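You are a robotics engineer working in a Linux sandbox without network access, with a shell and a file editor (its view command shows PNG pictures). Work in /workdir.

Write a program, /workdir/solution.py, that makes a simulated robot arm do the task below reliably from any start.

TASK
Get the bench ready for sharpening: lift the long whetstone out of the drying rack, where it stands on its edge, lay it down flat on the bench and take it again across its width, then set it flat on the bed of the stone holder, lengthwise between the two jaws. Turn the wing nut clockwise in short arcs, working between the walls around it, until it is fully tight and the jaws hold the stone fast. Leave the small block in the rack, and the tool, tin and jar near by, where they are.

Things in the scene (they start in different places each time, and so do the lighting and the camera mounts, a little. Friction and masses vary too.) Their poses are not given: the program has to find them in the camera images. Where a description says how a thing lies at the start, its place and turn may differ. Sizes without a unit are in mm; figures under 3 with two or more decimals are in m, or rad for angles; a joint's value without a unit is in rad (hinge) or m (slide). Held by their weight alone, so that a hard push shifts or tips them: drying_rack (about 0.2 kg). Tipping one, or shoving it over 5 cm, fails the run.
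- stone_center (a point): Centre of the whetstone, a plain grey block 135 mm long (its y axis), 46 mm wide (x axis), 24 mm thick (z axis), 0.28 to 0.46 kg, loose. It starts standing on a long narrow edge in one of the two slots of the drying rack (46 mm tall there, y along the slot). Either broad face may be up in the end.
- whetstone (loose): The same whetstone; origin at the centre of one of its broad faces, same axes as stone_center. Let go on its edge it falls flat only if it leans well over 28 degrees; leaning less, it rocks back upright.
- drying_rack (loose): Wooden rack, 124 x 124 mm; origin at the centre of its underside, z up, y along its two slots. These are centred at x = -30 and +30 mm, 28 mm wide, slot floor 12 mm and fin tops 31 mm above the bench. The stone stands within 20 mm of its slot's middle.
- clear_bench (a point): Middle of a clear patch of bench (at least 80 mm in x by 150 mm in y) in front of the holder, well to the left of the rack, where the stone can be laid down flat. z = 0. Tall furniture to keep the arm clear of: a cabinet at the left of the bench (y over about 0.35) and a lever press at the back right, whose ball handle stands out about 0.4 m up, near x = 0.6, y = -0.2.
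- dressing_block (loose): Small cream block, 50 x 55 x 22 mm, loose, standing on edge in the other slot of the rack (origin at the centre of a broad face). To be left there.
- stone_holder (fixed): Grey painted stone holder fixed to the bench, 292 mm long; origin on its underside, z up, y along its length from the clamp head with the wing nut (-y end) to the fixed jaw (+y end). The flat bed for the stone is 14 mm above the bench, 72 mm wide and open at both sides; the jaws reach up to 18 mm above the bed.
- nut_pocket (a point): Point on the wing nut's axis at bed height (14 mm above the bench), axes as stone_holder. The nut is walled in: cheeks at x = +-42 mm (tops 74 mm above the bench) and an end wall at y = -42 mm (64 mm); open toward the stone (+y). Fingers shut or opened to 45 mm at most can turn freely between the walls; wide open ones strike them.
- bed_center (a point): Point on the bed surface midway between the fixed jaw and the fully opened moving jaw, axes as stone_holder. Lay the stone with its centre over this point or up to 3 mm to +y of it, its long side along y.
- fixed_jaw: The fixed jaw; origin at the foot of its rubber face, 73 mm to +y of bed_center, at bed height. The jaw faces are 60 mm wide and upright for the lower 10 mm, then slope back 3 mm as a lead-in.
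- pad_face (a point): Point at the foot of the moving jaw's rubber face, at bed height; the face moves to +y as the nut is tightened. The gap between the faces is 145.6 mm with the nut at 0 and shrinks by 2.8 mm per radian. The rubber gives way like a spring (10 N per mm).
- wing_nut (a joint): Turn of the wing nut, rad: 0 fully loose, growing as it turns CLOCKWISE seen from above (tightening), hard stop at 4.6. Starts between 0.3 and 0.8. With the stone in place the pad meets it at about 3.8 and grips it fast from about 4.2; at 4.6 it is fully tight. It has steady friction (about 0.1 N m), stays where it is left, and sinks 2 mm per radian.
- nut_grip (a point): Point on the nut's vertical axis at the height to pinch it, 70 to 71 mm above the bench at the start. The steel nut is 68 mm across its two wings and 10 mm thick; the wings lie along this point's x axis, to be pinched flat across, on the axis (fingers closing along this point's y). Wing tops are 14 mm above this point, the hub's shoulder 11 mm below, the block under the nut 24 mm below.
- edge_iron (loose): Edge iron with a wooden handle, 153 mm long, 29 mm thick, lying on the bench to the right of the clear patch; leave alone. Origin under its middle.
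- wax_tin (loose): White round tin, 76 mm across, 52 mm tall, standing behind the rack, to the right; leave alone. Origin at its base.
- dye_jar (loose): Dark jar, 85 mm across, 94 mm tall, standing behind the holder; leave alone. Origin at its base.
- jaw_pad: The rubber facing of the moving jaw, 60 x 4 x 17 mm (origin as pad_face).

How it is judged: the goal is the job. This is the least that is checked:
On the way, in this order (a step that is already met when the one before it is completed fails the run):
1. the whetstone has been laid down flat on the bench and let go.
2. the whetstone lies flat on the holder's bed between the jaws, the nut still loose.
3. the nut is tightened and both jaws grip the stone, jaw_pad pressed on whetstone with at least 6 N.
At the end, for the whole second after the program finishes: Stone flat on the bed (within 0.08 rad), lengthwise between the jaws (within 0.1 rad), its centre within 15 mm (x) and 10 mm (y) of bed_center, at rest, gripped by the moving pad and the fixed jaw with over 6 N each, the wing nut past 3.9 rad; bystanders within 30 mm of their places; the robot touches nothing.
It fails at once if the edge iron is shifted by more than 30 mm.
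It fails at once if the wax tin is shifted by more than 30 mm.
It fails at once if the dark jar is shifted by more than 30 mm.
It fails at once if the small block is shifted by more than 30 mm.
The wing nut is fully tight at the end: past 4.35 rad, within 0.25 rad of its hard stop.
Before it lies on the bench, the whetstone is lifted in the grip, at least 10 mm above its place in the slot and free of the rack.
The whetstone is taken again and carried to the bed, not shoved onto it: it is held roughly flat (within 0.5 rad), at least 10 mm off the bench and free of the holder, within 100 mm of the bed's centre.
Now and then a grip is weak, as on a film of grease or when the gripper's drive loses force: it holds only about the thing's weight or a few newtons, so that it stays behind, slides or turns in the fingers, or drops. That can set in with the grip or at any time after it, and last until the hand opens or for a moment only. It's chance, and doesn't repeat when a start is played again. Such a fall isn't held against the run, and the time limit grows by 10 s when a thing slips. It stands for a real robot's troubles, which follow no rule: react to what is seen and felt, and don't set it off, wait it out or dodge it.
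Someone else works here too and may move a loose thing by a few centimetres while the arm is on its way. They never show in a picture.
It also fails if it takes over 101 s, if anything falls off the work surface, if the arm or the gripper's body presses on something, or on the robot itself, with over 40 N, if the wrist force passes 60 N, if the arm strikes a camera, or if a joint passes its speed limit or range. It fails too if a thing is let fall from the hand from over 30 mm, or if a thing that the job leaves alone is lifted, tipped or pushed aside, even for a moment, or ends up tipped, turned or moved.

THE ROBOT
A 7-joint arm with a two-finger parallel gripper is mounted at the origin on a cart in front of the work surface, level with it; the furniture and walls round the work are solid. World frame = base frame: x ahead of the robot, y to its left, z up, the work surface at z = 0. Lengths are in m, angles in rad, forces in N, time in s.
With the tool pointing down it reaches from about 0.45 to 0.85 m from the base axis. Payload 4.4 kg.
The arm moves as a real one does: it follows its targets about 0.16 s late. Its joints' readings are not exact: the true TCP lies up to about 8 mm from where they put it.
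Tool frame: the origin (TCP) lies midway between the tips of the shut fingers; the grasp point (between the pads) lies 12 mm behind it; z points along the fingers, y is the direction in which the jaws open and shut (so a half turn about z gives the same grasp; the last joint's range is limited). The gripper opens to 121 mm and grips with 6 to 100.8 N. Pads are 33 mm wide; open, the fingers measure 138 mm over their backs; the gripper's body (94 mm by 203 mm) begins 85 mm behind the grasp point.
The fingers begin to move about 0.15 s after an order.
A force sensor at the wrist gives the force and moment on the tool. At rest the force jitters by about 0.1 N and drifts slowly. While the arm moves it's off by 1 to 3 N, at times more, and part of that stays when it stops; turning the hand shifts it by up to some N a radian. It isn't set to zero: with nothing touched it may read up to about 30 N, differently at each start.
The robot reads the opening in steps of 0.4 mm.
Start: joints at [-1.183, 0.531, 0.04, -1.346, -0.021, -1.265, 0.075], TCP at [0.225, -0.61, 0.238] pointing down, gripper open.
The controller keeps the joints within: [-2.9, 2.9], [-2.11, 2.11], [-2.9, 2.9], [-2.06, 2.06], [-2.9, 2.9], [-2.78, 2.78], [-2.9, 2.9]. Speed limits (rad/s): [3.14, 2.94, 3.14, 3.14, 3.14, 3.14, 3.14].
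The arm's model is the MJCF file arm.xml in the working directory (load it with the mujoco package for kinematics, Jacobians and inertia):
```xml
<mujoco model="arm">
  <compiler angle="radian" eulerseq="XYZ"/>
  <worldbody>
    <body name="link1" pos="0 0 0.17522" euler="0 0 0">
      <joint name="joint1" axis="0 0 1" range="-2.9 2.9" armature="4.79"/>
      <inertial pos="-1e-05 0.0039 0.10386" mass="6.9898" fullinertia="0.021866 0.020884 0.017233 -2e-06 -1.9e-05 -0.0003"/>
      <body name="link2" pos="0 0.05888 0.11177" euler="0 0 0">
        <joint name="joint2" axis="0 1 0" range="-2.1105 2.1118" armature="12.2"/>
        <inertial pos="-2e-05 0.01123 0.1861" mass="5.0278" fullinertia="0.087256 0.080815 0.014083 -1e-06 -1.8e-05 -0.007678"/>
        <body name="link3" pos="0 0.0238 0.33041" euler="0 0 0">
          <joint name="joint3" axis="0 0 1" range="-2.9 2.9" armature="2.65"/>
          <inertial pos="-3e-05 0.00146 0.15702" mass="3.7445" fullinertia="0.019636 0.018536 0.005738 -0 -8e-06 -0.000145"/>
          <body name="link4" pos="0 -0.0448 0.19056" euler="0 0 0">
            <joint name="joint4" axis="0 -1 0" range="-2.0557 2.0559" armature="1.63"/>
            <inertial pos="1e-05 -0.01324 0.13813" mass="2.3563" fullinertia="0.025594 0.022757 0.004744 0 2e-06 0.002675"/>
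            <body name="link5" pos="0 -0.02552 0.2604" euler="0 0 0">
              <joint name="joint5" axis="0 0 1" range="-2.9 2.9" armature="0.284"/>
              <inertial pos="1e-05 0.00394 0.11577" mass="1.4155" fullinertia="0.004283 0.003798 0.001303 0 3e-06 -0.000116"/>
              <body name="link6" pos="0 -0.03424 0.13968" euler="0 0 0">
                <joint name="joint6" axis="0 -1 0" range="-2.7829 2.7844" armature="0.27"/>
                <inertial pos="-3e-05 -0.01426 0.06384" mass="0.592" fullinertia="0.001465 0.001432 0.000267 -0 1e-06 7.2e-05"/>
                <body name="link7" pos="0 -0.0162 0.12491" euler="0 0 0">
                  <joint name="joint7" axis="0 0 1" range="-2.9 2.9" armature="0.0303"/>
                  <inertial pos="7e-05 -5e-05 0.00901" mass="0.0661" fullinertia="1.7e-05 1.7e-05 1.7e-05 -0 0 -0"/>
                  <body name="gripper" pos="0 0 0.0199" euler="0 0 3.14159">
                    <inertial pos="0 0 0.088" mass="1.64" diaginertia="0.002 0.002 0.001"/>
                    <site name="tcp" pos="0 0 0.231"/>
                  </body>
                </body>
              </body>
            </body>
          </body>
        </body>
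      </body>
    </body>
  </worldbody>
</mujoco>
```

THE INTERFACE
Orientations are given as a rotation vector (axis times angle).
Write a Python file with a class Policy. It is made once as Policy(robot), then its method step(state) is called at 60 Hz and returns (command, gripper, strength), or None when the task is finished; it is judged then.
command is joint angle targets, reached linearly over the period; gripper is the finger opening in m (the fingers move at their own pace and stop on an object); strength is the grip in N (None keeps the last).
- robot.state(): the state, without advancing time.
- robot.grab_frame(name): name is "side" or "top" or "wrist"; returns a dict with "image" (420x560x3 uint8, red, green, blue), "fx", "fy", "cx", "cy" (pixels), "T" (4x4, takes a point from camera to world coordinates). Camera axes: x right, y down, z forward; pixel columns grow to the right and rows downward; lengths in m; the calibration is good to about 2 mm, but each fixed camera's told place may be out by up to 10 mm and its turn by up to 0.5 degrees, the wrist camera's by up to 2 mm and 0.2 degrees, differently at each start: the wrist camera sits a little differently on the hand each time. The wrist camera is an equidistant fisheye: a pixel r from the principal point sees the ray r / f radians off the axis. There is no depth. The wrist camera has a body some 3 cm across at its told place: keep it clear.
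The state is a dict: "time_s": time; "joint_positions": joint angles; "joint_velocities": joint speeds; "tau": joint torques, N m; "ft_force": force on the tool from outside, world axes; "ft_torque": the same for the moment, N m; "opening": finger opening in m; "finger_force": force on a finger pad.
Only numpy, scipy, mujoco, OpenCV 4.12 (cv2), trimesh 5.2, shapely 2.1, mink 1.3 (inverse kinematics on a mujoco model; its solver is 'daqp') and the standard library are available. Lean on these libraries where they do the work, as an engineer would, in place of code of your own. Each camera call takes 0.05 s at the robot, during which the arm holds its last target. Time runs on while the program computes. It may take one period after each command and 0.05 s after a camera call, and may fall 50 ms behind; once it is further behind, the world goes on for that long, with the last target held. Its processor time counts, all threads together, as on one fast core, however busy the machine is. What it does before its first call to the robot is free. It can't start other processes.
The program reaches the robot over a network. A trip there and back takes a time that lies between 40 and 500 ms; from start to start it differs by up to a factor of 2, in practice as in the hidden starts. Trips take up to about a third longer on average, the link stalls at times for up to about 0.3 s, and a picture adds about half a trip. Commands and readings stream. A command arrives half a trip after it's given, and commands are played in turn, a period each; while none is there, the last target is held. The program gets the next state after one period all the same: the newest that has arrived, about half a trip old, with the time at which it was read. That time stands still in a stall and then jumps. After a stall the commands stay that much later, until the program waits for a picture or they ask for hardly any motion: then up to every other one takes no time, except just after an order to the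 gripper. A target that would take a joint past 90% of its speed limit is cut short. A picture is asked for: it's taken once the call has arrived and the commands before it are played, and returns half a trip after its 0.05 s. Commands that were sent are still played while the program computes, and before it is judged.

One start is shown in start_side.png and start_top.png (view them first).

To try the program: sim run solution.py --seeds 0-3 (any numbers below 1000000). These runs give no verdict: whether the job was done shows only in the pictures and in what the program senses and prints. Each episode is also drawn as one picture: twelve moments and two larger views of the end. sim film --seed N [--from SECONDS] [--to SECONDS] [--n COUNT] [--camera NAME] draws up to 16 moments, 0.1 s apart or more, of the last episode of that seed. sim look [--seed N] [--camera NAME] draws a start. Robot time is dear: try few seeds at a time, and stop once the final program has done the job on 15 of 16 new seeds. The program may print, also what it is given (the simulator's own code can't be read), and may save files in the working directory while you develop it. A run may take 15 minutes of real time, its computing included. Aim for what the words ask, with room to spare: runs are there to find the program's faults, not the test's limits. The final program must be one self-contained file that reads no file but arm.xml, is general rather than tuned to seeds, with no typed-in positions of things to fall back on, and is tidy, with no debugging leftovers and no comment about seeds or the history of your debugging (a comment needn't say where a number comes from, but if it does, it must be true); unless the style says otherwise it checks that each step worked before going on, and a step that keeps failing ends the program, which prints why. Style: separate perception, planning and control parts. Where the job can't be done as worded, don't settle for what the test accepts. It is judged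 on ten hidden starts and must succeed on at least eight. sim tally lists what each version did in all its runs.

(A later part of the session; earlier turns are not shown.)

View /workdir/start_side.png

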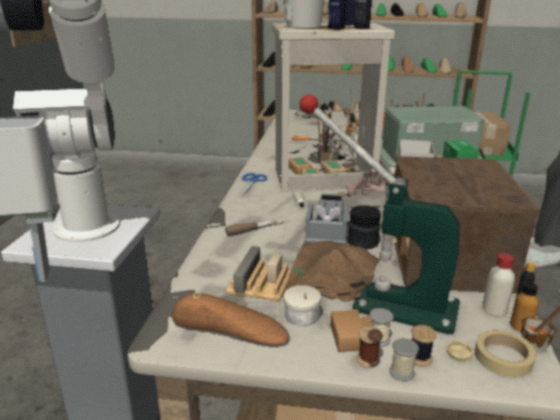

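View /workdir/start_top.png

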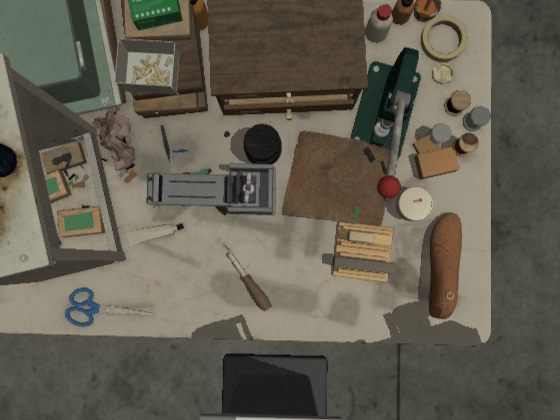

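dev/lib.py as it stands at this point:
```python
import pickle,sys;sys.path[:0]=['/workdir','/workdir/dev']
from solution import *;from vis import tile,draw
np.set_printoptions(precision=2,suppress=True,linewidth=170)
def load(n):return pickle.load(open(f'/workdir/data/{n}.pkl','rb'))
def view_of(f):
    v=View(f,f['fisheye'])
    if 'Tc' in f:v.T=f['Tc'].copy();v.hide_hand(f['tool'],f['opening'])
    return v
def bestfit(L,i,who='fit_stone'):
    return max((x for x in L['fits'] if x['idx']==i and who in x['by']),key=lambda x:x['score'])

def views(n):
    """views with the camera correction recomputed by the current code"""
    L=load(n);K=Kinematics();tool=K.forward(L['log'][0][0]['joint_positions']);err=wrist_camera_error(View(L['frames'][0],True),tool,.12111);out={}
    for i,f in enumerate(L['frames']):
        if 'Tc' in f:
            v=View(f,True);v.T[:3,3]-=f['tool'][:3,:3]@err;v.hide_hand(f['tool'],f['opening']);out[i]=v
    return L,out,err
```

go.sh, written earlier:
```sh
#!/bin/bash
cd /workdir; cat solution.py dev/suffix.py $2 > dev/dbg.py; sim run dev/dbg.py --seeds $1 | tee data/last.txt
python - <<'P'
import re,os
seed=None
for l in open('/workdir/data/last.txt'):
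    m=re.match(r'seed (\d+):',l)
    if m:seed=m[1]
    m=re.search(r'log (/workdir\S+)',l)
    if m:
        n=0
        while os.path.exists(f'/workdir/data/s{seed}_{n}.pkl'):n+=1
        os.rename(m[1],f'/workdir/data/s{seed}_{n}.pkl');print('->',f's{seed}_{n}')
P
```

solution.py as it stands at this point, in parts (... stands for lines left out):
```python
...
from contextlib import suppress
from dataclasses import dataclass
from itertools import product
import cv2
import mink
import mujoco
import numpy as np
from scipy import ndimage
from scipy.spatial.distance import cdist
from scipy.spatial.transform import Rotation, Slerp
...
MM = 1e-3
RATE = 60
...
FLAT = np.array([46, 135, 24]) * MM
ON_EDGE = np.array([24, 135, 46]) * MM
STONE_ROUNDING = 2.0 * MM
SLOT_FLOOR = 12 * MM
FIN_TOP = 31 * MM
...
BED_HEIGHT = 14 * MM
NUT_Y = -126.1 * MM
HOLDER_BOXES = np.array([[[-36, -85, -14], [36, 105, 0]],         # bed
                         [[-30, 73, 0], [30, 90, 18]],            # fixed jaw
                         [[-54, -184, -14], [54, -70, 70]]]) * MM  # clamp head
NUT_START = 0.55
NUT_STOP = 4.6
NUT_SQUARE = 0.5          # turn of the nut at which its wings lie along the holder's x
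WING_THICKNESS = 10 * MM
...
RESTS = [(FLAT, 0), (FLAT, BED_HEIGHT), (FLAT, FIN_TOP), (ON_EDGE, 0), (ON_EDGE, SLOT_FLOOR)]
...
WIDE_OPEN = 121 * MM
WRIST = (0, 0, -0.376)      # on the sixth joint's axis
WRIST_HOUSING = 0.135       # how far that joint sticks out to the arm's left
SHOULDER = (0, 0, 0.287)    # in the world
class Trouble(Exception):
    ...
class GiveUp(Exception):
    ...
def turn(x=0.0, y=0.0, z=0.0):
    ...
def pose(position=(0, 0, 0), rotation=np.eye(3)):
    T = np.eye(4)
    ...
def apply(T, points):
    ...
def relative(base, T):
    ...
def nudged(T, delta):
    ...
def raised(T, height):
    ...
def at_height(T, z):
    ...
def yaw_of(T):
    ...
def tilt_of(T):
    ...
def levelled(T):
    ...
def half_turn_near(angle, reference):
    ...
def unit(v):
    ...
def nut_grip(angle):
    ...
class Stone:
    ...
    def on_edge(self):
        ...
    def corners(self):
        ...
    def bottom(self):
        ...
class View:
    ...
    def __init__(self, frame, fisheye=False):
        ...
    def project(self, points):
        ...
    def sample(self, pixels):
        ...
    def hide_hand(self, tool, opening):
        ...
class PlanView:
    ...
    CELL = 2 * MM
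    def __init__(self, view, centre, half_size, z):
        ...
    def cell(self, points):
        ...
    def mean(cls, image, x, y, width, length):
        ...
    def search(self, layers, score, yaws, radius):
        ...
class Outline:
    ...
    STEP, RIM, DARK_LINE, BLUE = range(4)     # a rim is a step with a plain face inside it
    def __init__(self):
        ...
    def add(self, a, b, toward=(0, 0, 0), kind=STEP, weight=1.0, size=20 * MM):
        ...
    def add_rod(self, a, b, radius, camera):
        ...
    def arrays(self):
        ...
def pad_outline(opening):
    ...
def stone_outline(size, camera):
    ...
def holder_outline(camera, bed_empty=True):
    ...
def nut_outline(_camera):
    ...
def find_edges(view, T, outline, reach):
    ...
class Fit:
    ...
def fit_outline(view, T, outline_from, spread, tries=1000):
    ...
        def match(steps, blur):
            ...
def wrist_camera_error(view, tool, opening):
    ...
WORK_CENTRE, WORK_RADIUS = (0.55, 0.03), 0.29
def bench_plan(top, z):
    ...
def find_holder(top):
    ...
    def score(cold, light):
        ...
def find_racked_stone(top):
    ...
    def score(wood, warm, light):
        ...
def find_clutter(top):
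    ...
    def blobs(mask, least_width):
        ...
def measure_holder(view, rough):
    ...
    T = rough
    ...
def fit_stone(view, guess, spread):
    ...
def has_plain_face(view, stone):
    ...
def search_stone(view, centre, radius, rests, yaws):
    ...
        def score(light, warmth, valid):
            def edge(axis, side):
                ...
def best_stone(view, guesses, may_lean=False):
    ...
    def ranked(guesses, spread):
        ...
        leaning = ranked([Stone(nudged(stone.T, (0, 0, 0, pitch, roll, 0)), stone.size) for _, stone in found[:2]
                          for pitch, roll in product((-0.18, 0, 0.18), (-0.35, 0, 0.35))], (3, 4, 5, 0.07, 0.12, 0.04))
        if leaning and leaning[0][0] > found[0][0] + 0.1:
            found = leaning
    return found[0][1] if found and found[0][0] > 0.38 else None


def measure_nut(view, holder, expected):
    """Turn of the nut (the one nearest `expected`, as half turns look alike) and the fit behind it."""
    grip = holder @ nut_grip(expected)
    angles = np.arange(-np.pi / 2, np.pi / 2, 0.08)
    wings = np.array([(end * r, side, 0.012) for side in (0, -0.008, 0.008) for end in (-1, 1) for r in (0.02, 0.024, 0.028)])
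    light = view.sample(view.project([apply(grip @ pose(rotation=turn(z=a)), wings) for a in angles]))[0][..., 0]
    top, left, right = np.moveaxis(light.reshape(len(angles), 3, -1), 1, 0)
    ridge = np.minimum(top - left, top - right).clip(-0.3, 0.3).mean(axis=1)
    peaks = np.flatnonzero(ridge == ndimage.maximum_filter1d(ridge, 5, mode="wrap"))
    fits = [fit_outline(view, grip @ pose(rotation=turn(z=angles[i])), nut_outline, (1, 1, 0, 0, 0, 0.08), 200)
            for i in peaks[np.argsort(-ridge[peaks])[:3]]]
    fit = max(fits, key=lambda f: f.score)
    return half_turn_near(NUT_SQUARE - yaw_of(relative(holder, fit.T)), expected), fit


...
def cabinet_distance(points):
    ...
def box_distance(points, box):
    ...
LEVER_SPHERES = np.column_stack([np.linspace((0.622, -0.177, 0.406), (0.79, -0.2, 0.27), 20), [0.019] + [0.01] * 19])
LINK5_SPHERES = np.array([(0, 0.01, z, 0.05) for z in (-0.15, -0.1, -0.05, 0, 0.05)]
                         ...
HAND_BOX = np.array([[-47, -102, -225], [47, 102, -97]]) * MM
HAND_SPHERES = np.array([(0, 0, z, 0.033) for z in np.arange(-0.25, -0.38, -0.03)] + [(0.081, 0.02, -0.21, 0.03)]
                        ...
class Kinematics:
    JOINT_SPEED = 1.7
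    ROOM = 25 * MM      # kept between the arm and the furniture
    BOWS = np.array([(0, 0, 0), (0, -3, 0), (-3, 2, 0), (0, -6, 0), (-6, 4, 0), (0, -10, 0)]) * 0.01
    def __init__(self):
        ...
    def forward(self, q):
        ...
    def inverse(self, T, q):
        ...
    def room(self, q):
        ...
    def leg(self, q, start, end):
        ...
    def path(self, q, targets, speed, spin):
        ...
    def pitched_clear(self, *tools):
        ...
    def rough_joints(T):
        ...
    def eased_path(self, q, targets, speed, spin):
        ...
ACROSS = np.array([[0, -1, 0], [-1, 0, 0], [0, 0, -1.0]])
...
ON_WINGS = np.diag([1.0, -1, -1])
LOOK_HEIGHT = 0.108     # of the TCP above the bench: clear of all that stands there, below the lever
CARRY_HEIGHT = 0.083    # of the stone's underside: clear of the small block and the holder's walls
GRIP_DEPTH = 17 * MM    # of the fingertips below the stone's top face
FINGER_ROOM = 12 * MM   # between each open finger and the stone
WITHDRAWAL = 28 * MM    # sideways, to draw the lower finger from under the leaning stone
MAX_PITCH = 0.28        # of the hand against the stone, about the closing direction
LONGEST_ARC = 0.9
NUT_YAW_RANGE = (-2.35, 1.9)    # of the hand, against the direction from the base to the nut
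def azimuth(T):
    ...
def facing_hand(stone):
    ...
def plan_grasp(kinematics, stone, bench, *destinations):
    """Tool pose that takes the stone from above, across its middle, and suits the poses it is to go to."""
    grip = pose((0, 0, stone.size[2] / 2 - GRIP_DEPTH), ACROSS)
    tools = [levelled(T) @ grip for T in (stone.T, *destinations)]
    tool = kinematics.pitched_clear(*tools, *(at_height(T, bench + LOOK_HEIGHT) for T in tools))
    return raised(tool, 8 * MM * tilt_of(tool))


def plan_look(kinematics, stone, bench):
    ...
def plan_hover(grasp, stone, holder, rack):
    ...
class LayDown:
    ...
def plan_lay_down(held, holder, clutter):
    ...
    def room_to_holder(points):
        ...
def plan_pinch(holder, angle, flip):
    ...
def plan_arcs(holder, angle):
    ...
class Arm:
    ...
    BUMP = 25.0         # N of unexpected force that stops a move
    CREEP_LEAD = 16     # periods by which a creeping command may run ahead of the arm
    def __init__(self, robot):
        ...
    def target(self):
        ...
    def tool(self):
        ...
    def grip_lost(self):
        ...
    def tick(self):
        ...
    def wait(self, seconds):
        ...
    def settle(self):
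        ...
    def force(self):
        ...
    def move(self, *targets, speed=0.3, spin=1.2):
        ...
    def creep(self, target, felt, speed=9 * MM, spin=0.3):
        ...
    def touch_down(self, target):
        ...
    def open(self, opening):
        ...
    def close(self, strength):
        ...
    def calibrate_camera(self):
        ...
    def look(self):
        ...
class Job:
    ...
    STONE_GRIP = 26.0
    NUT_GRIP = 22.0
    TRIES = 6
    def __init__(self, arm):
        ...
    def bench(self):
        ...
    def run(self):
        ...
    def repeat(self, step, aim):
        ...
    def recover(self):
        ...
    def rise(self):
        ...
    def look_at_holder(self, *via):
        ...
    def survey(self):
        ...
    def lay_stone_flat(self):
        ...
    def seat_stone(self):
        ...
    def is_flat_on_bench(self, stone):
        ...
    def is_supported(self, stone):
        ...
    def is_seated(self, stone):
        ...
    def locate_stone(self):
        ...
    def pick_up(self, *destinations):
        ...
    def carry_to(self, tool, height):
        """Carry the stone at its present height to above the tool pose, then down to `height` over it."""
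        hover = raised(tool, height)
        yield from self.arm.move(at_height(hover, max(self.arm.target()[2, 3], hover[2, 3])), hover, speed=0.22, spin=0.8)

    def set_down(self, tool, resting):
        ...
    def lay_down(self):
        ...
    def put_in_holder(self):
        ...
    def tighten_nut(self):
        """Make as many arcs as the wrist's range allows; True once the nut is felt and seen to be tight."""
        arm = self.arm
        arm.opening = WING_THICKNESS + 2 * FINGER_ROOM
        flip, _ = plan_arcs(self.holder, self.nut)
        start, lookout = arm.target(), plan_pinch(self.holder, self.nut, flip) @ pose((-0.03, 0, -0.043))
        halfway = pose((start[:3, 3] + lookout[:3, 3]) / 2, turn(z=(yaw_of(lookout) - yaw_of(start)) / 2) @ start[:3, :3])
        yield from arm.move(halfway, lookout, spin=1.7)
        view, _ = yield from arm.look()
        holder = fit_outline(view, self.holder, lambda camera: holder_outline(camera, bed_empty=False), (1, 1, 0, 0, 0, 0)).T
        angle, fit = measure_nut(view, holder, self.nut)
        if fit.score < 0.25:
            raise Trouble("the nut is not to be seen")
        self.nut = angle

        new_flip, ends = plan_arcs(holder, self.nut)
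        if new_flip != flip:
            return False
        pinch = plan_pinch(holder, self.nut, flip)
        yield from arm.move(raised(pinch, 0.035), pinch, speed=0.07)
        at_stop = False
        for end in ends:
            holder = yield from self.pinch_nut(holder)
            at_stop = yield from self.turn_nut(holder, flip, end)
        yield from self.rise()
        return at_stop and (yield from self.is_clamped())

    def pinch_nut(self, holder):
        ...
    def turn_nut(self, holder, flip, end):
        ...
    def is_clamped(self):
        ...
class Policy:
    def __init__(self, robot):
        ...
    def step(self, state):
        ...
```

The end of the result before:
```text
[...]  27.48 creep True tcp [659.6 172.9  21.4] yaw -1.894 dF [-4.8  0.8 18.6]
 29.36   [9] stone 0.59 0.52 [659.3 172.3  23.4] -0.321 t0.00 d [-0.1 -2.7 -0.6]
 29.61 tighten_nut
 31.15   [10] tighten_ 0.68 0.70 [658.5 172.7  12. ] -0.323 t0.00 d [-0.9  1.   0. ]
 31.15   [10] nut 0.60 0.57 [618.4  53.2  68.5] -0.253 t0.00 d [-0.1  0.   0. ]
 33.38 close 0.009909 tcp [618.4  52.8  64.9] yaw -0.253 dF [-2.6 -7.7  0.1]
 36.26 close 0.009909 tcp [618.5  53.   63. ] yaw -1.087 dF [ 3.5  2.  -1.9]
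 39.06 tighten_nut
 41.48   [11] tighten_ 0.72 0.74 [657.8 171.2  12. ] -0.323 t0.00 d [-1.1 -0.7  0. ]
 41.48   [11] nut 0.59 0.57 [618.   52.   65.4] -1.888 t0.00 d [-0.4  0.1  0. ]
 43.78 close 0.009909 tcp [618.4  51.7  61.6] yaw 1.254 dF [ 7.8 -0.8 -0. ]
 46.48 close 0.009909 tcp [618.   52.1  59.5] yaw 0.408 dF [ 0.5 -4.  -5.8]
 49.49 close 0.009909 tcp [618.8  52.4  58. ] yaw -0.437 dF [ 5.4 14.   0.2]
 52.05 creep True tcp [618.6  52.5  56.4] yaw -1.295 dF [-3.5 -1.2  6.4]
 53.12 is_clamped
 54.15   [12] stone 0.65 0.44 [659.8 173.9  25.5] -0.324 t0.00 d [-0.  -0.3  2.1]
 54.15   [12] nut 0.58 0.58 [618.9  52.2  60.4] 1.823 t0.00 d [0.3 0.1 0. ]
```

```bash
cd /workdir; sim film --seed 3 --from 14.6 --to 18.2 --n 12 --camera wrist
```

View /workdir/pics/film_10_3.png

```text
picture: /workdir/pics/part_2_3.png
```

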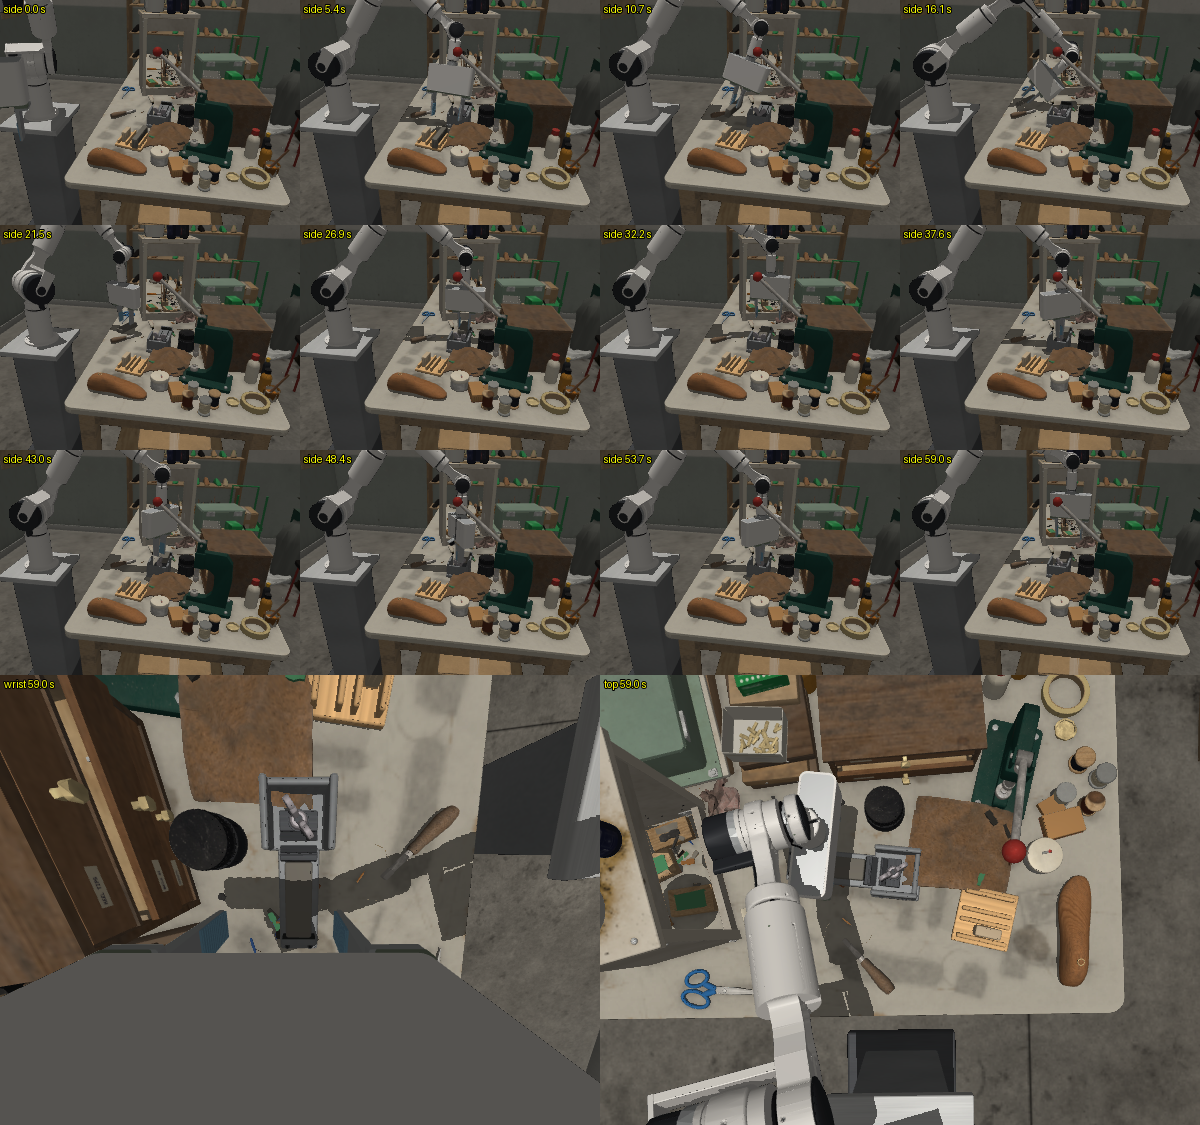

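```bash
cd /workdir; cat > dev/sum.py <<'E'
from lib import *
K=Kinematics()
for n in sys.argv[1:]:
    L=load(n);lg=L['log'];t=np.array([l[0]['time_s'] for l in lg]);at=lambda x:K.forward(lg[min(np.searchsorted(t,x),len(t)-1)][0]['joint_positions'])
    ff=np.array([l[0]['finger_force'] for l in lg]);op=np.array([l[0]['opening'] for l in lg]);cmd=np.array([l[2] for l in lg]);S=np.array([l[3] for l in lg])
    steady=np.r_[np.zeros(12,bool),np.abs(op[12:]-op[:-12])<.001]&(cmd==0)&(op>.005)&(np.roll(cmd,40)==0)
    weak=t[steady&(ff<.7*S)]
    z=[f"{e[1][:2]}{at(e[0])[2,3]*1e3:.0f}" for e in L['ev'] if e[2]=='end' and(e[1]=='creep' or e[1]=='close' and e[3]>.015)]
    q=np.array([l[1] for l in lg]);qm=np.array([l[0]['joint_positions'] for l in lg]);i0=np.argmax(np.abs(q[:,0]-q[0,0])>.3);i1=np.argmax(np.abs(qm[:,0]-q[0,0])>.3)
    best={}
    for x in L['fits']:
        if L['frames'][x['idx']]['fisheye']:
            k=('nut' if 'measure_nut' in x['by'] else 'stone' if 'fit_stone' in x['by'] else 'other',x['idx'])
            if k not in best or x['score']+x['ends']>best[k]['score']+best[k]['ends']:best[k]=x
    lo=lambda w,f:min(((round(x[f],2),k[1]) for k,x in best.items() if k[0]==w),default=None)
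    looks=sum(1 for k in best if k[0]=='stone')
    print(n,f"lag {(i1-i0)/60:.2f} room {min(K.room(x) for x in qm[::10])*1e3:.0f} looks {looks} low: stone",*map(lambda v:'%.2f@%d'%v if v else '-',(lo('stone','score'),lo('stone','ends'))),'nut','%.2f@%d'%lo('nut','score') if lo('nut','score') else '-','z',*z,'WEAK' if len(weak) else '',*(weak[[0,-1]].round(1) if len(weak) else ()))
E
sed -i 's/| tee data\/last.txt/> data\/last.txt; grep -v "log \/work\\|drawn\\|printed:" data\/last.txt | sed "s\/(forces.*limit)\/\/"/' dev/go.sh
dev/go.sh 5-12; python dev/sum.py s2_0 s3_1 s4_0 s{5..12}_0
```

```text
seed 5: ran (57.14 s, 1.34 s of it while the program computed)
  peaks : {'wrist_N': 15.8, 'joint_speed': 0.54}
    Done: the stone is clamped, with the nut at 4.58 rad.
seed 6: ran (57.23 s, 1.28 s of it while the program computed)
  peaks : {'wrist_N': 15.49, 'joint_speed': 0.54}
    Done: the stone is clamped, with the nut at 4.58 rad.
seed 7: ran (58.92 s, 1.2 s of it while the program computed)
  peaks : {'wrist_N': 16.72, 'joint_speed': 0.54}
    Done: the stone is clamped, with the nut at 4.58 rad.
seed 8: ran (59.99 s, 1.34 s of it while the program computed)
  peaks : {'wrist_N': 16.56, 'joint_speed': 0.54}
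    Done: the stone is clamped, with the nut at 4.58 rad.
seed 9: ran (57.69 s, 0.63 s of it while the program computed)
  peaks : {'wrist_N': 23.65, 'joint_speed': 0.54}
    Done: the stone is clamped, with the nut at 4.57 rad.
seed 10: ran (68.67 s, 1.54 s of it while the program computed)
  peaks : {'wrist_N': 18.71, 'joint_speed': 0.54}
    9.5 s: the fingers lost their hold.
    Done: the stone is clamped, with the nut at 4.59 rad.
seed 11: ran (65.84 s, 1.07 s of it while the program computed)
  peaks : {'wrist_N': 21.43, 'joint_speed': 0.54}
    22.9 s: the fingers lost their hold.
    Done: the stone is clamped, with the nut at 4.64 rad.
seed 12: ran (57.22 s, 0.56 s of it while the program computed)
  peaks : {'wrist_N': 18.4, 'joint_speed': 0.54}
    Done: the stone is clamped, with the nut at 4.58 rad.
8 run
-> s5_0
-> s6_0
-> s7_0
-> s8_0
-> s9_0
-> s10_0
-> s11_0
-> s12_0
s2_0 lag 0.28 room 23 looks 8 low: stone 0.62@5 0.70@3 nut 0.55@10 z cl40 cr29 cl5 cr19 cr57 
s3_1 lag 0.33 room 14 looks 8 low: stone 0.65@12 0.53@9 nut 0.59@11 z cl40 cr30 cl6 cr21 cr57 
s4_0 lag 0.28 room 20 looks 8 low: stone 0.59@3 0.43@5 nut 0.58@12 z cl39 cr28 cl7 cr21 cr56 
s5_0 lag 0.28 room 23 looks 8 low: stone 0.53@3 0.68@9 nut 0.54@12 z cl38 cr28 cl7 cr21 cr57 
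s6_0 lag 0.27 room 25 looks 8 low: stone 0.65@7 0.48@9 nut 0.63@10 z cl38 cr28 cl6 cr21 cr57 
s7_0 lag 0.33 room 25 looks 8 low: stone 0.51@6 0.30@5 nut 0.59@10 z cl39 cr28 cl7 cr21 cr57 
s8_0 lag 0.38 room 23 looks 8 low: stone 0.52@3 0.61@9 nut 0.55@12 z cl38 cr28 cl7 cr21 cr57 
s9_0 lag 0.30 room 23 looks 8 low: stone 0.65@7 0.61@9 nut 0.61@12 z cl38 cr28 cl6 cr21 cr57 
s10_0 lag 0.38 room 23 looks 11 low: stone 0.64@10 0.73@7 nut 0.51@13 z cl39 cr39 cl40 cr29 cl6 cr20 cr57 WEAK 9.0 9.4
s11_0 lag 0.27 room 23 looks 10 low: stone 0.56@7 0.68@8 nut 0.61@13 z cl39 cr29 cl5 cr5 cl6 cr21 cr58 
s12_0 lag 0.28 room 23 looks 8 low: stone 0.57@3 0.59@9 nut 0.57@12 z cl39 cr29 cl6 cr20 cr57
```

```bash
cd /workdir; cat > dev/drop.py <<'E'
# test only: open the fingers for a moment, DELAY s after STAGE begins
_P2=Policy
class Policy(_P2):
    t0=None
    def step(self,state):
        r=_P2.step(self,state)
        if r is None:return r
        if self.t0 is None:
            for e in _L['ev']:
                if e[1]==STAGE:self.t0=e[0]+DELAY;self.n=0;break
        elif state['time_s']>self.t0 and self.n<10:
            self.n+=1;self.w=getattr(self,'w',state['opening']);return r[0],self.w+.004,r[2]
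        return r
E
t(){ (echo "STAGE='$2';DELAY=$3"; cat dev/drop.py) > dev/d_.py; dev/go.sh $1 dev/d_.py; }; t 13 lay_down 0.7; python - <<'E'
import sys;sys.path.insert(0,'/workdir/dev')
from lib import *
L=load('s3_1');K=Kinematics()
print([(round(l[0]['time_s'],1),round(K.room(l[0]['joint_positions'])*1e3)) for l in L['log'][:900:12] if K.room(l[0]['joint_positions'])<.024])
E
```

```text
seed 13: ran (71.26 s, 2.09 s of it while the program computed)
  peaks : {'wrist_N': 16.86, 'joint_speed': 0.54}
    11.9 s: the fingers lost their hold.
    Done: the stone is clamped, with the nut at 4.59 rad.
1 run
-> s13_0
[(5.5, 22), (5.7, 22), (5.9, 20), (6.1, 15), (9.6, 24), (9.8, 14), (10.0, 15), (10.2, 19)]
```

```bash
cd /workdir; python - <<'E'
s=open('solution.py').read()
s=s.replace("*(at_height(T, bench + LOOK_HEIGHT) for T in tools))","*(at_height(T, bench + z) for T in tools for z in (0.07, LOOK_HEIGHT)))")
s=s.replace('''        hover = raised(tool, height)
        yield from self.arm.move(at_height(hover, max(self.arm.target()[2, 3], hover[2, 3])), hover, speed=0.22, spin=0.8)
''','''        start, hover = self.arm.target(), raised(tool, height)
        above = at_height(hover, max(start[2, 3], hover[2, 3]))
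        before_turning = pose(0.25 * (above[:3, 3] - start[:3, 3])) @ start
        yield from self.arm.move(before_turning, above, hover, speed=0.22, spin=0.9)
''')
open('solution.py','w').write(s)
E
python - <<'E'
import sys;sys.path.insert(0,'/workdir/dev')
from lib import *
B=[]
for n in [f's{i}_0' for i in (2,4,5,6,7,8,9,10,11,12,13)]:
    L=load(n);top=View(L['frames'][1]);r=find_holder(top);H=[x for x in L['fits'] if x['idx']==2][-1]['T'];e=H[:3,3]-r[:3,3];top.T[:3,3]+=e
    p=PlanView(top,(.6,-.2),.1,.406);red=cv2.GaussianBlur(p.image[...,1]-p.image[...,2],(0,0),5);B.append(np.r_[p.centre+(np.array(np.unravel_index(red.argmax(),red.shape))-p.half)*p.CELL,e])
print(np.array(B)*1e3,np.mean(B,0)*1e3)
E
cat > dev/t.sh <<'E'
#!/bin/bash
cd /workdir; (echo "STAGE='$2';DELAY=$3"; cat dev/drop.py) > dev/d_.py; dev/go.sh $1 dev/d_.py
E
chmod +x dev/t.sh; dev/t.sh 15 lay_down 0.1; dev/t.sh 16 put_in_holder 0.8;  dev/t.sh 17 lay_down 1.2; python dev/rep.py s13_0 s15_0 s16_0 s17_0 | grep -v "nut\|tighten\|0.0099"
```

```text
[[ 620.   -180.    -11.36    3.93   -1.23]
 [ 622.   -174.      5.33    6.35   -2.  ]
 [ 620.   -176.     -2.08    8.46   -1.44]
 [ 624.   -176.     -1.89   11.27   -1.22]
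 [ 620.   -178.     -4.87    7.68   -1.4 ]
 [ 622.   -178.     -3.59   11.89   -1.78]
 [ 622.   -178.    -12.54    2.29   -0.9 ]
 [ 622.   -180.     -1.44    3.08   -0.85]
 [ 626.   -176.     10.86    8.93   -0.66]
 [ 618.   -180.     -4.82   -0.18   -1.11]
 [ 620.   -180.    -11.94    1.17   -0.91]] [ 621.45 -177.82   -3.49    5.9    -1.23]
seed 15: ran (67.56 s, 1.58 s of it while the program computed)
  peaks : {'wrist_N': 19.96, 'joint_speed': 0.54}
    10.1 s: the fingers lost their hold.
    Done: the stone is clamped, with the nut at 4.58 rad.
1 run
-> s15_0
seed 16: ran (75.02 s, 3.67 s of it while the program computed)
  peaks : {'wrist_N': 18.01, 'joint_speed': 0.49}
    24.7 s: the fingers lost their hold.
    34.5 s: the fingers closed to 0 mm, which is not the stone's size.
    44.9 s: the fingers closed to 0 mm, which is not the stone's size.
    54.1 s: the fingers closed to 0 mm, which is not the stone's size.
    63.2 s: the fingers closed to 0 mm, which is not the stone's size.
    72.4 s: the fingers closed to 0 mm, which is not the stone's size.
    Stopping: could not seat the stone between the jaws in 6 tries (the fingers closed to 0 mm, which is not the stone's size).
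1 run
-> s16_0
seed 17: ran (67.99 s, 1.34 s of it while the program computed)
  peaks : {'wrist_N': 17.21, 'joint_speed': 0.54}
    12.0 s: the fingers lost their hold.
    Done: the stone is clamped, with the nut at 4.62 rad.
1 run
-> s17_0
== s13_0 cam err [ 0.1  0.8 -0.1]
  0.00   [0] wrist_ca 0.79 0.79 [ 224.6 -610.1  238.1] -1.217 t0.00 d [ 0.1  0.8 -0.1]
  3.44   [2] measure_ 0.83 0.86 [657.7 133.7  13.1] -0.242 t0.00 d [-0.   0.  -0.9]
  5.45   [3] stone 0.80 0.77 [ 386.4 -226.    32.7] -0.148 t0.00 d [ 0.5 -0.3 -1.4]
  6.28   [4] stone 0.74 0.72 [ 386.5 -226.    32.5] -0.146 t0.00 d [ 0.1  0.  -0.1]
  7.64   [5] stone 0.77 0.70 [ 386.3 -225.2   32.5] -0.147 t0.00 d [-0.3  0.8 -0. ]
  9.77 close 0.023854999999999998 tcp [ 386.4 -225.2   38.6] yaw -1.718 dF [ 0.8  0.8 -5.6]
 10.62 lay_down
 11.93 recover
 13.47   [6] stone 0.52 0.73 [399.1 -98.9  25.3] 3.028 t0.26 d [-3.9 -0.6 -1.4]
 14.90   [7] stone 0.64 0.73 [397.9 -78.5  21.9] 3.066 t0.12 d [-2.1 -0.5 -0.1]
 16.15   [8] stone 0.63 0.64 [398.3 -77.8  18.9] 3.046 t0.19 d [-1.6 -0.6 -2.6]
 18.06   [9] stone 0.65 0.74 [396.6 -77.1  20.7] -0.078 t0.00 d [0.6 1.5 0. ]
 22.40 creep False tcp [396.5 -77.2  27. ] yaw -1.649 dF [0.4 0.5 0.6]
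 23.55 close 0.023854999999999998 tcp [396.7 -76.9  27.7] yaw -1.648 dF [ 0.3  0.1 -3.8]
 24.45 lay_down
 29.47 creep True tcp [439.4 220.   29.3] yaw -1.571 dF [ 5.2  1.6 17.7]
 33.00   [10] stone 0.73 0.76 [447.1 220.3  10.1] -0.000 t0.01 d [ 1.1  2.1 -1. ]
 33.82   [11] stone 0.74 0.79 [447.1 220.4   9.8] 0.002 t0.00 d [-0.   2.2  0.1]
 35.27   [12] stone 0.72 0.82 [446.8 221.3   9.8] -0.000 t0.00 d [-0.2  0.9 -0. ]
 37.32 close 0.045875 tcp [446.9 221.3   6.2] yaw -1.571 dF [ 0.4 -0.7 -6.4]
 38.24 put_in_holder
 39.98   [13] stone 0.67 0.75 [656.3 134.8  55.9] -0.242 t0.00 d [-0.3 -0.4 -4. ]
 42.85 creep True tcp [658.1 135.1  24.8] yaw -1.813 dF [-4.5 -0.8 20. ]
 44.78   [14] stone 0.68 0.61 [657.3 133.1  23.6] -0.242 t0.00 d [-0.4  1.8 -1.5]
 67.47 creep True tcp [627.7  12.3  57.4] yaw -1.210 dF [-4.8  2.9 10.8]
 68.54 is_clamped
 69.62   [17] stone 0.74 0.81 [658.5 138.2  23.9] -0.244 t0.00 d [-0.1  3.3  0.4]
== s15_0 cam err [ 0.2 -2.1 -0.9]
  0.00   [0] wrist_ca 0.80 0.80 [ 227.3 -609.1  238.9] -1.217 t0.00 d [ 0.2 -2.1 -0.9]
  3.22   [2] measure_ 0.86 0.86 [622.7 107.6  13. ] -0.344 t0.00 d [-0.  0. -1.]
  4.91   [3] stone 0.65 0.77 [ 396.  -197.7   32.5] -0.457 t0.00 d [ 0.2 -0.5 -1.5]
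  6.19   [4] stone 0.77 0.74 [ 396.1 -196.7   32.5] -0.454 t0.00 d [-0.3  0.9  0. ]
  8.47 close 0.023854999999999998 tcp [ 396.3 -196.7   38.6] yaw -2.025 dF [-4.4  3.5  0.3]
  9.18 lay_down
 10.09 recover
 11.52   [5] stone 0.81 0.70 [ 397.2 -199.8   22.1] 2.708 t0.02 d [ 0.1 -0.  -0.2]
 12.89   [6] stone 0.73 0.74 [ 394.7 -197.3   32.9] 2.699 t0.12 d [ 2.5  0.1 -0.4]
 14.62   [7] stone 0.79 0.83 [ 397.  -197.    32.5] -0.434 t0.00 d [-0.5  1.1  0. ]
 18.95 creep False tcp [ 397.  -196.9   38.7] yaw -2.005 dF [-0.5  0.4 -0.7]
 19.93 close 0.023854999999999998 tcp [ 397.3 -197.    39.5] yaw -2.005 dF [ 0.3  0.4 -5.5]
 20.78 lay_down
 26.31 creep True tcp [409.7 242.5  29. ] yaw -1.811 dF [ 5.5 -1.9 18.7]
 29.84   [8] stone 0.71 0.81 [417.8 241.3   9.6] -0.239 t0.01 d [-0.4  2.8 -1.4]
 30.66   [9] stone 0.71 0.82 [417.6 241.6   9.6] -0.237 t0.00 d [-0.3  2.3  0.5]
 32.12   [10] stone 0.63 0.83 [417.1 242.1   9.6] -0.240 t0.00 d [-0.5  0.3  0. ]
 34.01 close 0.045875 tcp [417.2 242.2   6.3] yaw -1.811 dF [-1.6 -1.2 -3.6]
 34.94 put_in_holder
 36.77   [11] stone 0.64 0.79 [622.4 109.6  57.6] -0.342 t0.00 d [ 0.6  0.3 -2.2]
 40.02 creep True tcp [623.2 109.   21. ] yaw -1.914 dF [-7.  -0.5 23.3]
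 42.01   [12] stone 0.63 0.77 [622.9 107.6  23.1] -0.346 t0.00 d [ 0.2  0.6 -1.9]
 63.85 creep True tcp [580.  -11.2  57.4] yaw -1.313 dF [-1.6  1.5  5.1]
 64.88 is_clamped
 65.96   [15] stone 0.61 0.62 [624.4 112.5  22.6] -0.346 t0.01 d [-0.2  3.1 -0.5]
== s16_0 cam err [-0.9 -0.6 -0.6]
  0.00   [0] wrist_ca 0.78 0.78 [ 225.6 -608.6  238.6] -1.217 t0.00 d [-0.9 -0.6 -0.6]
  3.32   [2] measure_ 0.84 0.87 [659.3  96.5  11.9] -0.201 t0.00 d [-0.   0.  -2.1]
  4.92   [3] stone 0.75 0.72 [ 454.8 -162.6   32.9] 0.075 t0.00 d [ 1.   0.4 -0. ]
  6.25   [4] stone 0.74 0.66 [ 454.6 -161.7   32.9] 0.074 t0.00 d [-0.2  0.9  0. ]
  8.38 close 0.023854999999999998 tcp [ 454.7 -161.7   39. ] yaw -1.496 dF [-0.3  0.  -4.5]
  9.22 lay_down
 14.56 creep True tcp [428.7 230.   28.2] yaw -1.571 dF [ 4.7  1.  17.8]
 18.08   [5] stone 0.72 0.80 [437.7 230.9   9.8] 0.003 t0.00 d [-0.3  2.8 -0.1]
 18.87   [6] stone 0.72 0.81 [437.7 231.    9.4] 0.008 t0.00 d [ 0.   2.1 -0.1]
 20.40   [7] stone 0.70 0.81 [437.3 231.8   9.4] 0.002 t0.00 d [-0.4  0.8  0. ]
 22.39 close 0.045875 tcp [437.4 231.8   6.2] yaw -1.569 dF [ 1.7  1.8 -4.6]
 23.31 put_in_holder
 24.68 recover
 26.50   [8] stone 0.64 0.75 [645.   98.2  27.6] 2.919 t0.13 d [1.1 1.  5.4]
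 27.86   [9] stone 0.60 0.68 [647.4  95.5  25.7] 2.925 t0.15 d [2.4 0.4 2.8]
 29.64   [10] stone 0.47 0.91 [647.2  94.2  21.9] -0.206 t0.00 d [-1.5 -1.7 -0. ]
 33.12 creep True tcp [647.6  94.5  22.2] yaw -1.777 dF [-2.8  1.1 16.7]
 34.51 close 0.000367 tcp [647.5  94.4  23.1] yaw -1.777 dF [ 1.4 -1.4 -8.1]
 34.51 recover
 36.44   [11] stone 0.60 0.73 [666.6  91.2  26.4] 2.931 t0.07 d [0.1 0.5 3.7]
 37.69   [12] stone 0.55 0.59 [648.6  95.8  21. ] 2.939 t0.22 d [ 1.  -0.2 -1.9]
 39.84   [13] stone 0.41 0.55 [647.3  94.2  22.5] -0.203 t0.00 d [-2.5 -1.4  0. ]
 43.40 creep True tcp [647.8  94.4  22.1] yaw -1.774 dF [-3.3  0.4 18.3]
 44.88 close 0.000367 tcp [647.7  94.2  23.1] yaw -1.774 dF [ 0.7 -0.4 -5.1]
 44.88 recover
 46.77   [14] stone 0.62 0.75 [666.4  90.9  28.2] 2.930 t0.10 d [0.3 1.7 5.2]
 48.58   [15] stone 0.54 0.55 [666.5  89.9  22.7] -0.207 t0.01 d [-0.1 -1.7  0. ]
 52.78 creep False tcp [666.4  89.9  18. ] yaw -1.777 dF [-0.2  0.5  0. ]
 54.15 close 0.000367 tcp [666.4  89.9  18.7] yaw -1.777 dF [-0.2 -0.1 -0.1]
 54.15 recover
 55.98   [16] stone 0.58 0.76 [668.5  90.1  28.1] 2.935 t0.11 d [-2.5  1.2  4.8]
 57.81   [17] stone 0.53 0.55 [666.5  89.9  22.7] -0.207 t0.01 d [-1.1 -1.7 -0. ]
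 61.89 creep False tcp [666.6  89.9  18. ] yaw -1.778 dF [-0.6  0.4  0.4]
 63.23 close 0.000367 tcp [666.4  89.7  18.6] yaw -1.778 dF [-0.1 -0.  -0.3]
 63.23 recover
 65.06   [18] stone 0.60 0.79 [667.9  89.9  28.3] 2.931 t0.08 d [-0.2  1.2  5.2]
 66.88   [19] stone 0.55 0.55 [666.5  89.9  23.1] -0.208 t0.00 d [-1.1 -1.4  0. ]
 71.04 creep False tcp [666.5  89.9  18.4] yaw -1.779 dF [-0.3 -0.  -0.6]
 72.36 close 0.000367 tcp [666.4  89.7  19.1] yaw -1.779 dF [ 0.   0.1 -0.3]
 72.36 recover
== s17_0 cam err [ 1.3 -0.6 -0.8]
  0.00   [0] wrist_ca 0.81 0.81 [ 226.3 -610.7  238.8] -1.217 t0.00 d [ 1.3 -0.6 -0.8]
  3.31   [2] measure_ 0.86 0.88 [661.7 146.4  12. ] -0.193 t0.00 d [-0.  0. -2.]
  5.18   [3] stone 0.68 0.80 [ 421.9 -108.2   32.1] 0.587 t0.00 d [ 0.4 -0.4 -0.9]
  5.92   [4] stone 0.68 0.70 [ 421.9 -108.4   32.3] 0.585 t0.00 d [-0.2 -0.2  0.3]
  7.37   [5] stone 0.81 0.82 [ 421.6 -108.1   32.3] 0.584 t0.00 d [-0.1  0.5 -0. ]
  9.41 close 0.023854999999999998 tcp [ 421.7 -108.1   38.4] yaw -0.987 dF [0.6 1.4 3.5]
 10.25 lay_down
 11.98 recover
 13.69   [6] stone 0.60 0.63 [421.2 135.8  19.4] 0.266 t0.18 d [-0.8 -3.3 -1.2]
 14.93   [7] stone 0.67 0.71 [417.  137.7  22.8] 0.260 t0.22 d [-5.3 -1.2  1.8]
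 16.65   [8] stone 0.72 0.80 [420.1 140.   19.1] 0.287 t0.00 d [-0.6  0.6  0. ]
 20.44 creep False tcp [420.1 140.   25.3] yaw -1.284 dF [-0.4  0.  -0.8]
 21.48 close 0.023854999999999998 tcp [420.3 140.2  26.1] yaw -1.283 dF [-0.3  0.9 -5.6]
 22.39 lay_down
 26.88 creep True tcp [429.4 209.9  27.7] yaw -1.570 dF [ 5.7  0.9 17.1]
 30.36   [9] stone 0.76 0.76 [438.1 210.2  10.3] -0.003 t0.01 d [0.1 2.1 0.3]
 31.18   [10] stone 0.76 0.76 [438.1 210.4  10.1] -0.001 t0.01 d [0.  2.2 0.2]
 32.58   [11] stone 0.70 0.83 [437.8 211.   10. ] -0.003 t0.01 d [-0.3  0.5  0. ]
 34.49 close 0.045875 tcp [438. 211.   6.] yaw -1.574 dF [ 0.   0.4 -5.1]
 35.41 put_in_holder
 37.18   [12] stone 0.66 0.73 [661.4 148.4  58.4] -0.194 t0.00 d [-0.2  0.5 -0.7]
 40.35 creep True tcp [662.  147.9  20.1] yaw -1.764 dF [-6.3 -0.2 20.5]
 42.29   [13] stone 0.67 0.49 [661.3 146.7  23.6] -0.192 t0.00 d [-0.4 -1.2 -0.4]
 64.31 creep True tcp [637.6  22.7  56.3] yaw -1.171 dF [-6.8 -0.9 14.1]
 65.36 is_clamped
 66.42   [16] stone 0.77 0.83 [662.2 151.2  23. ] -0.199 t0.00 d [-0.   2.6 -0.6]
```

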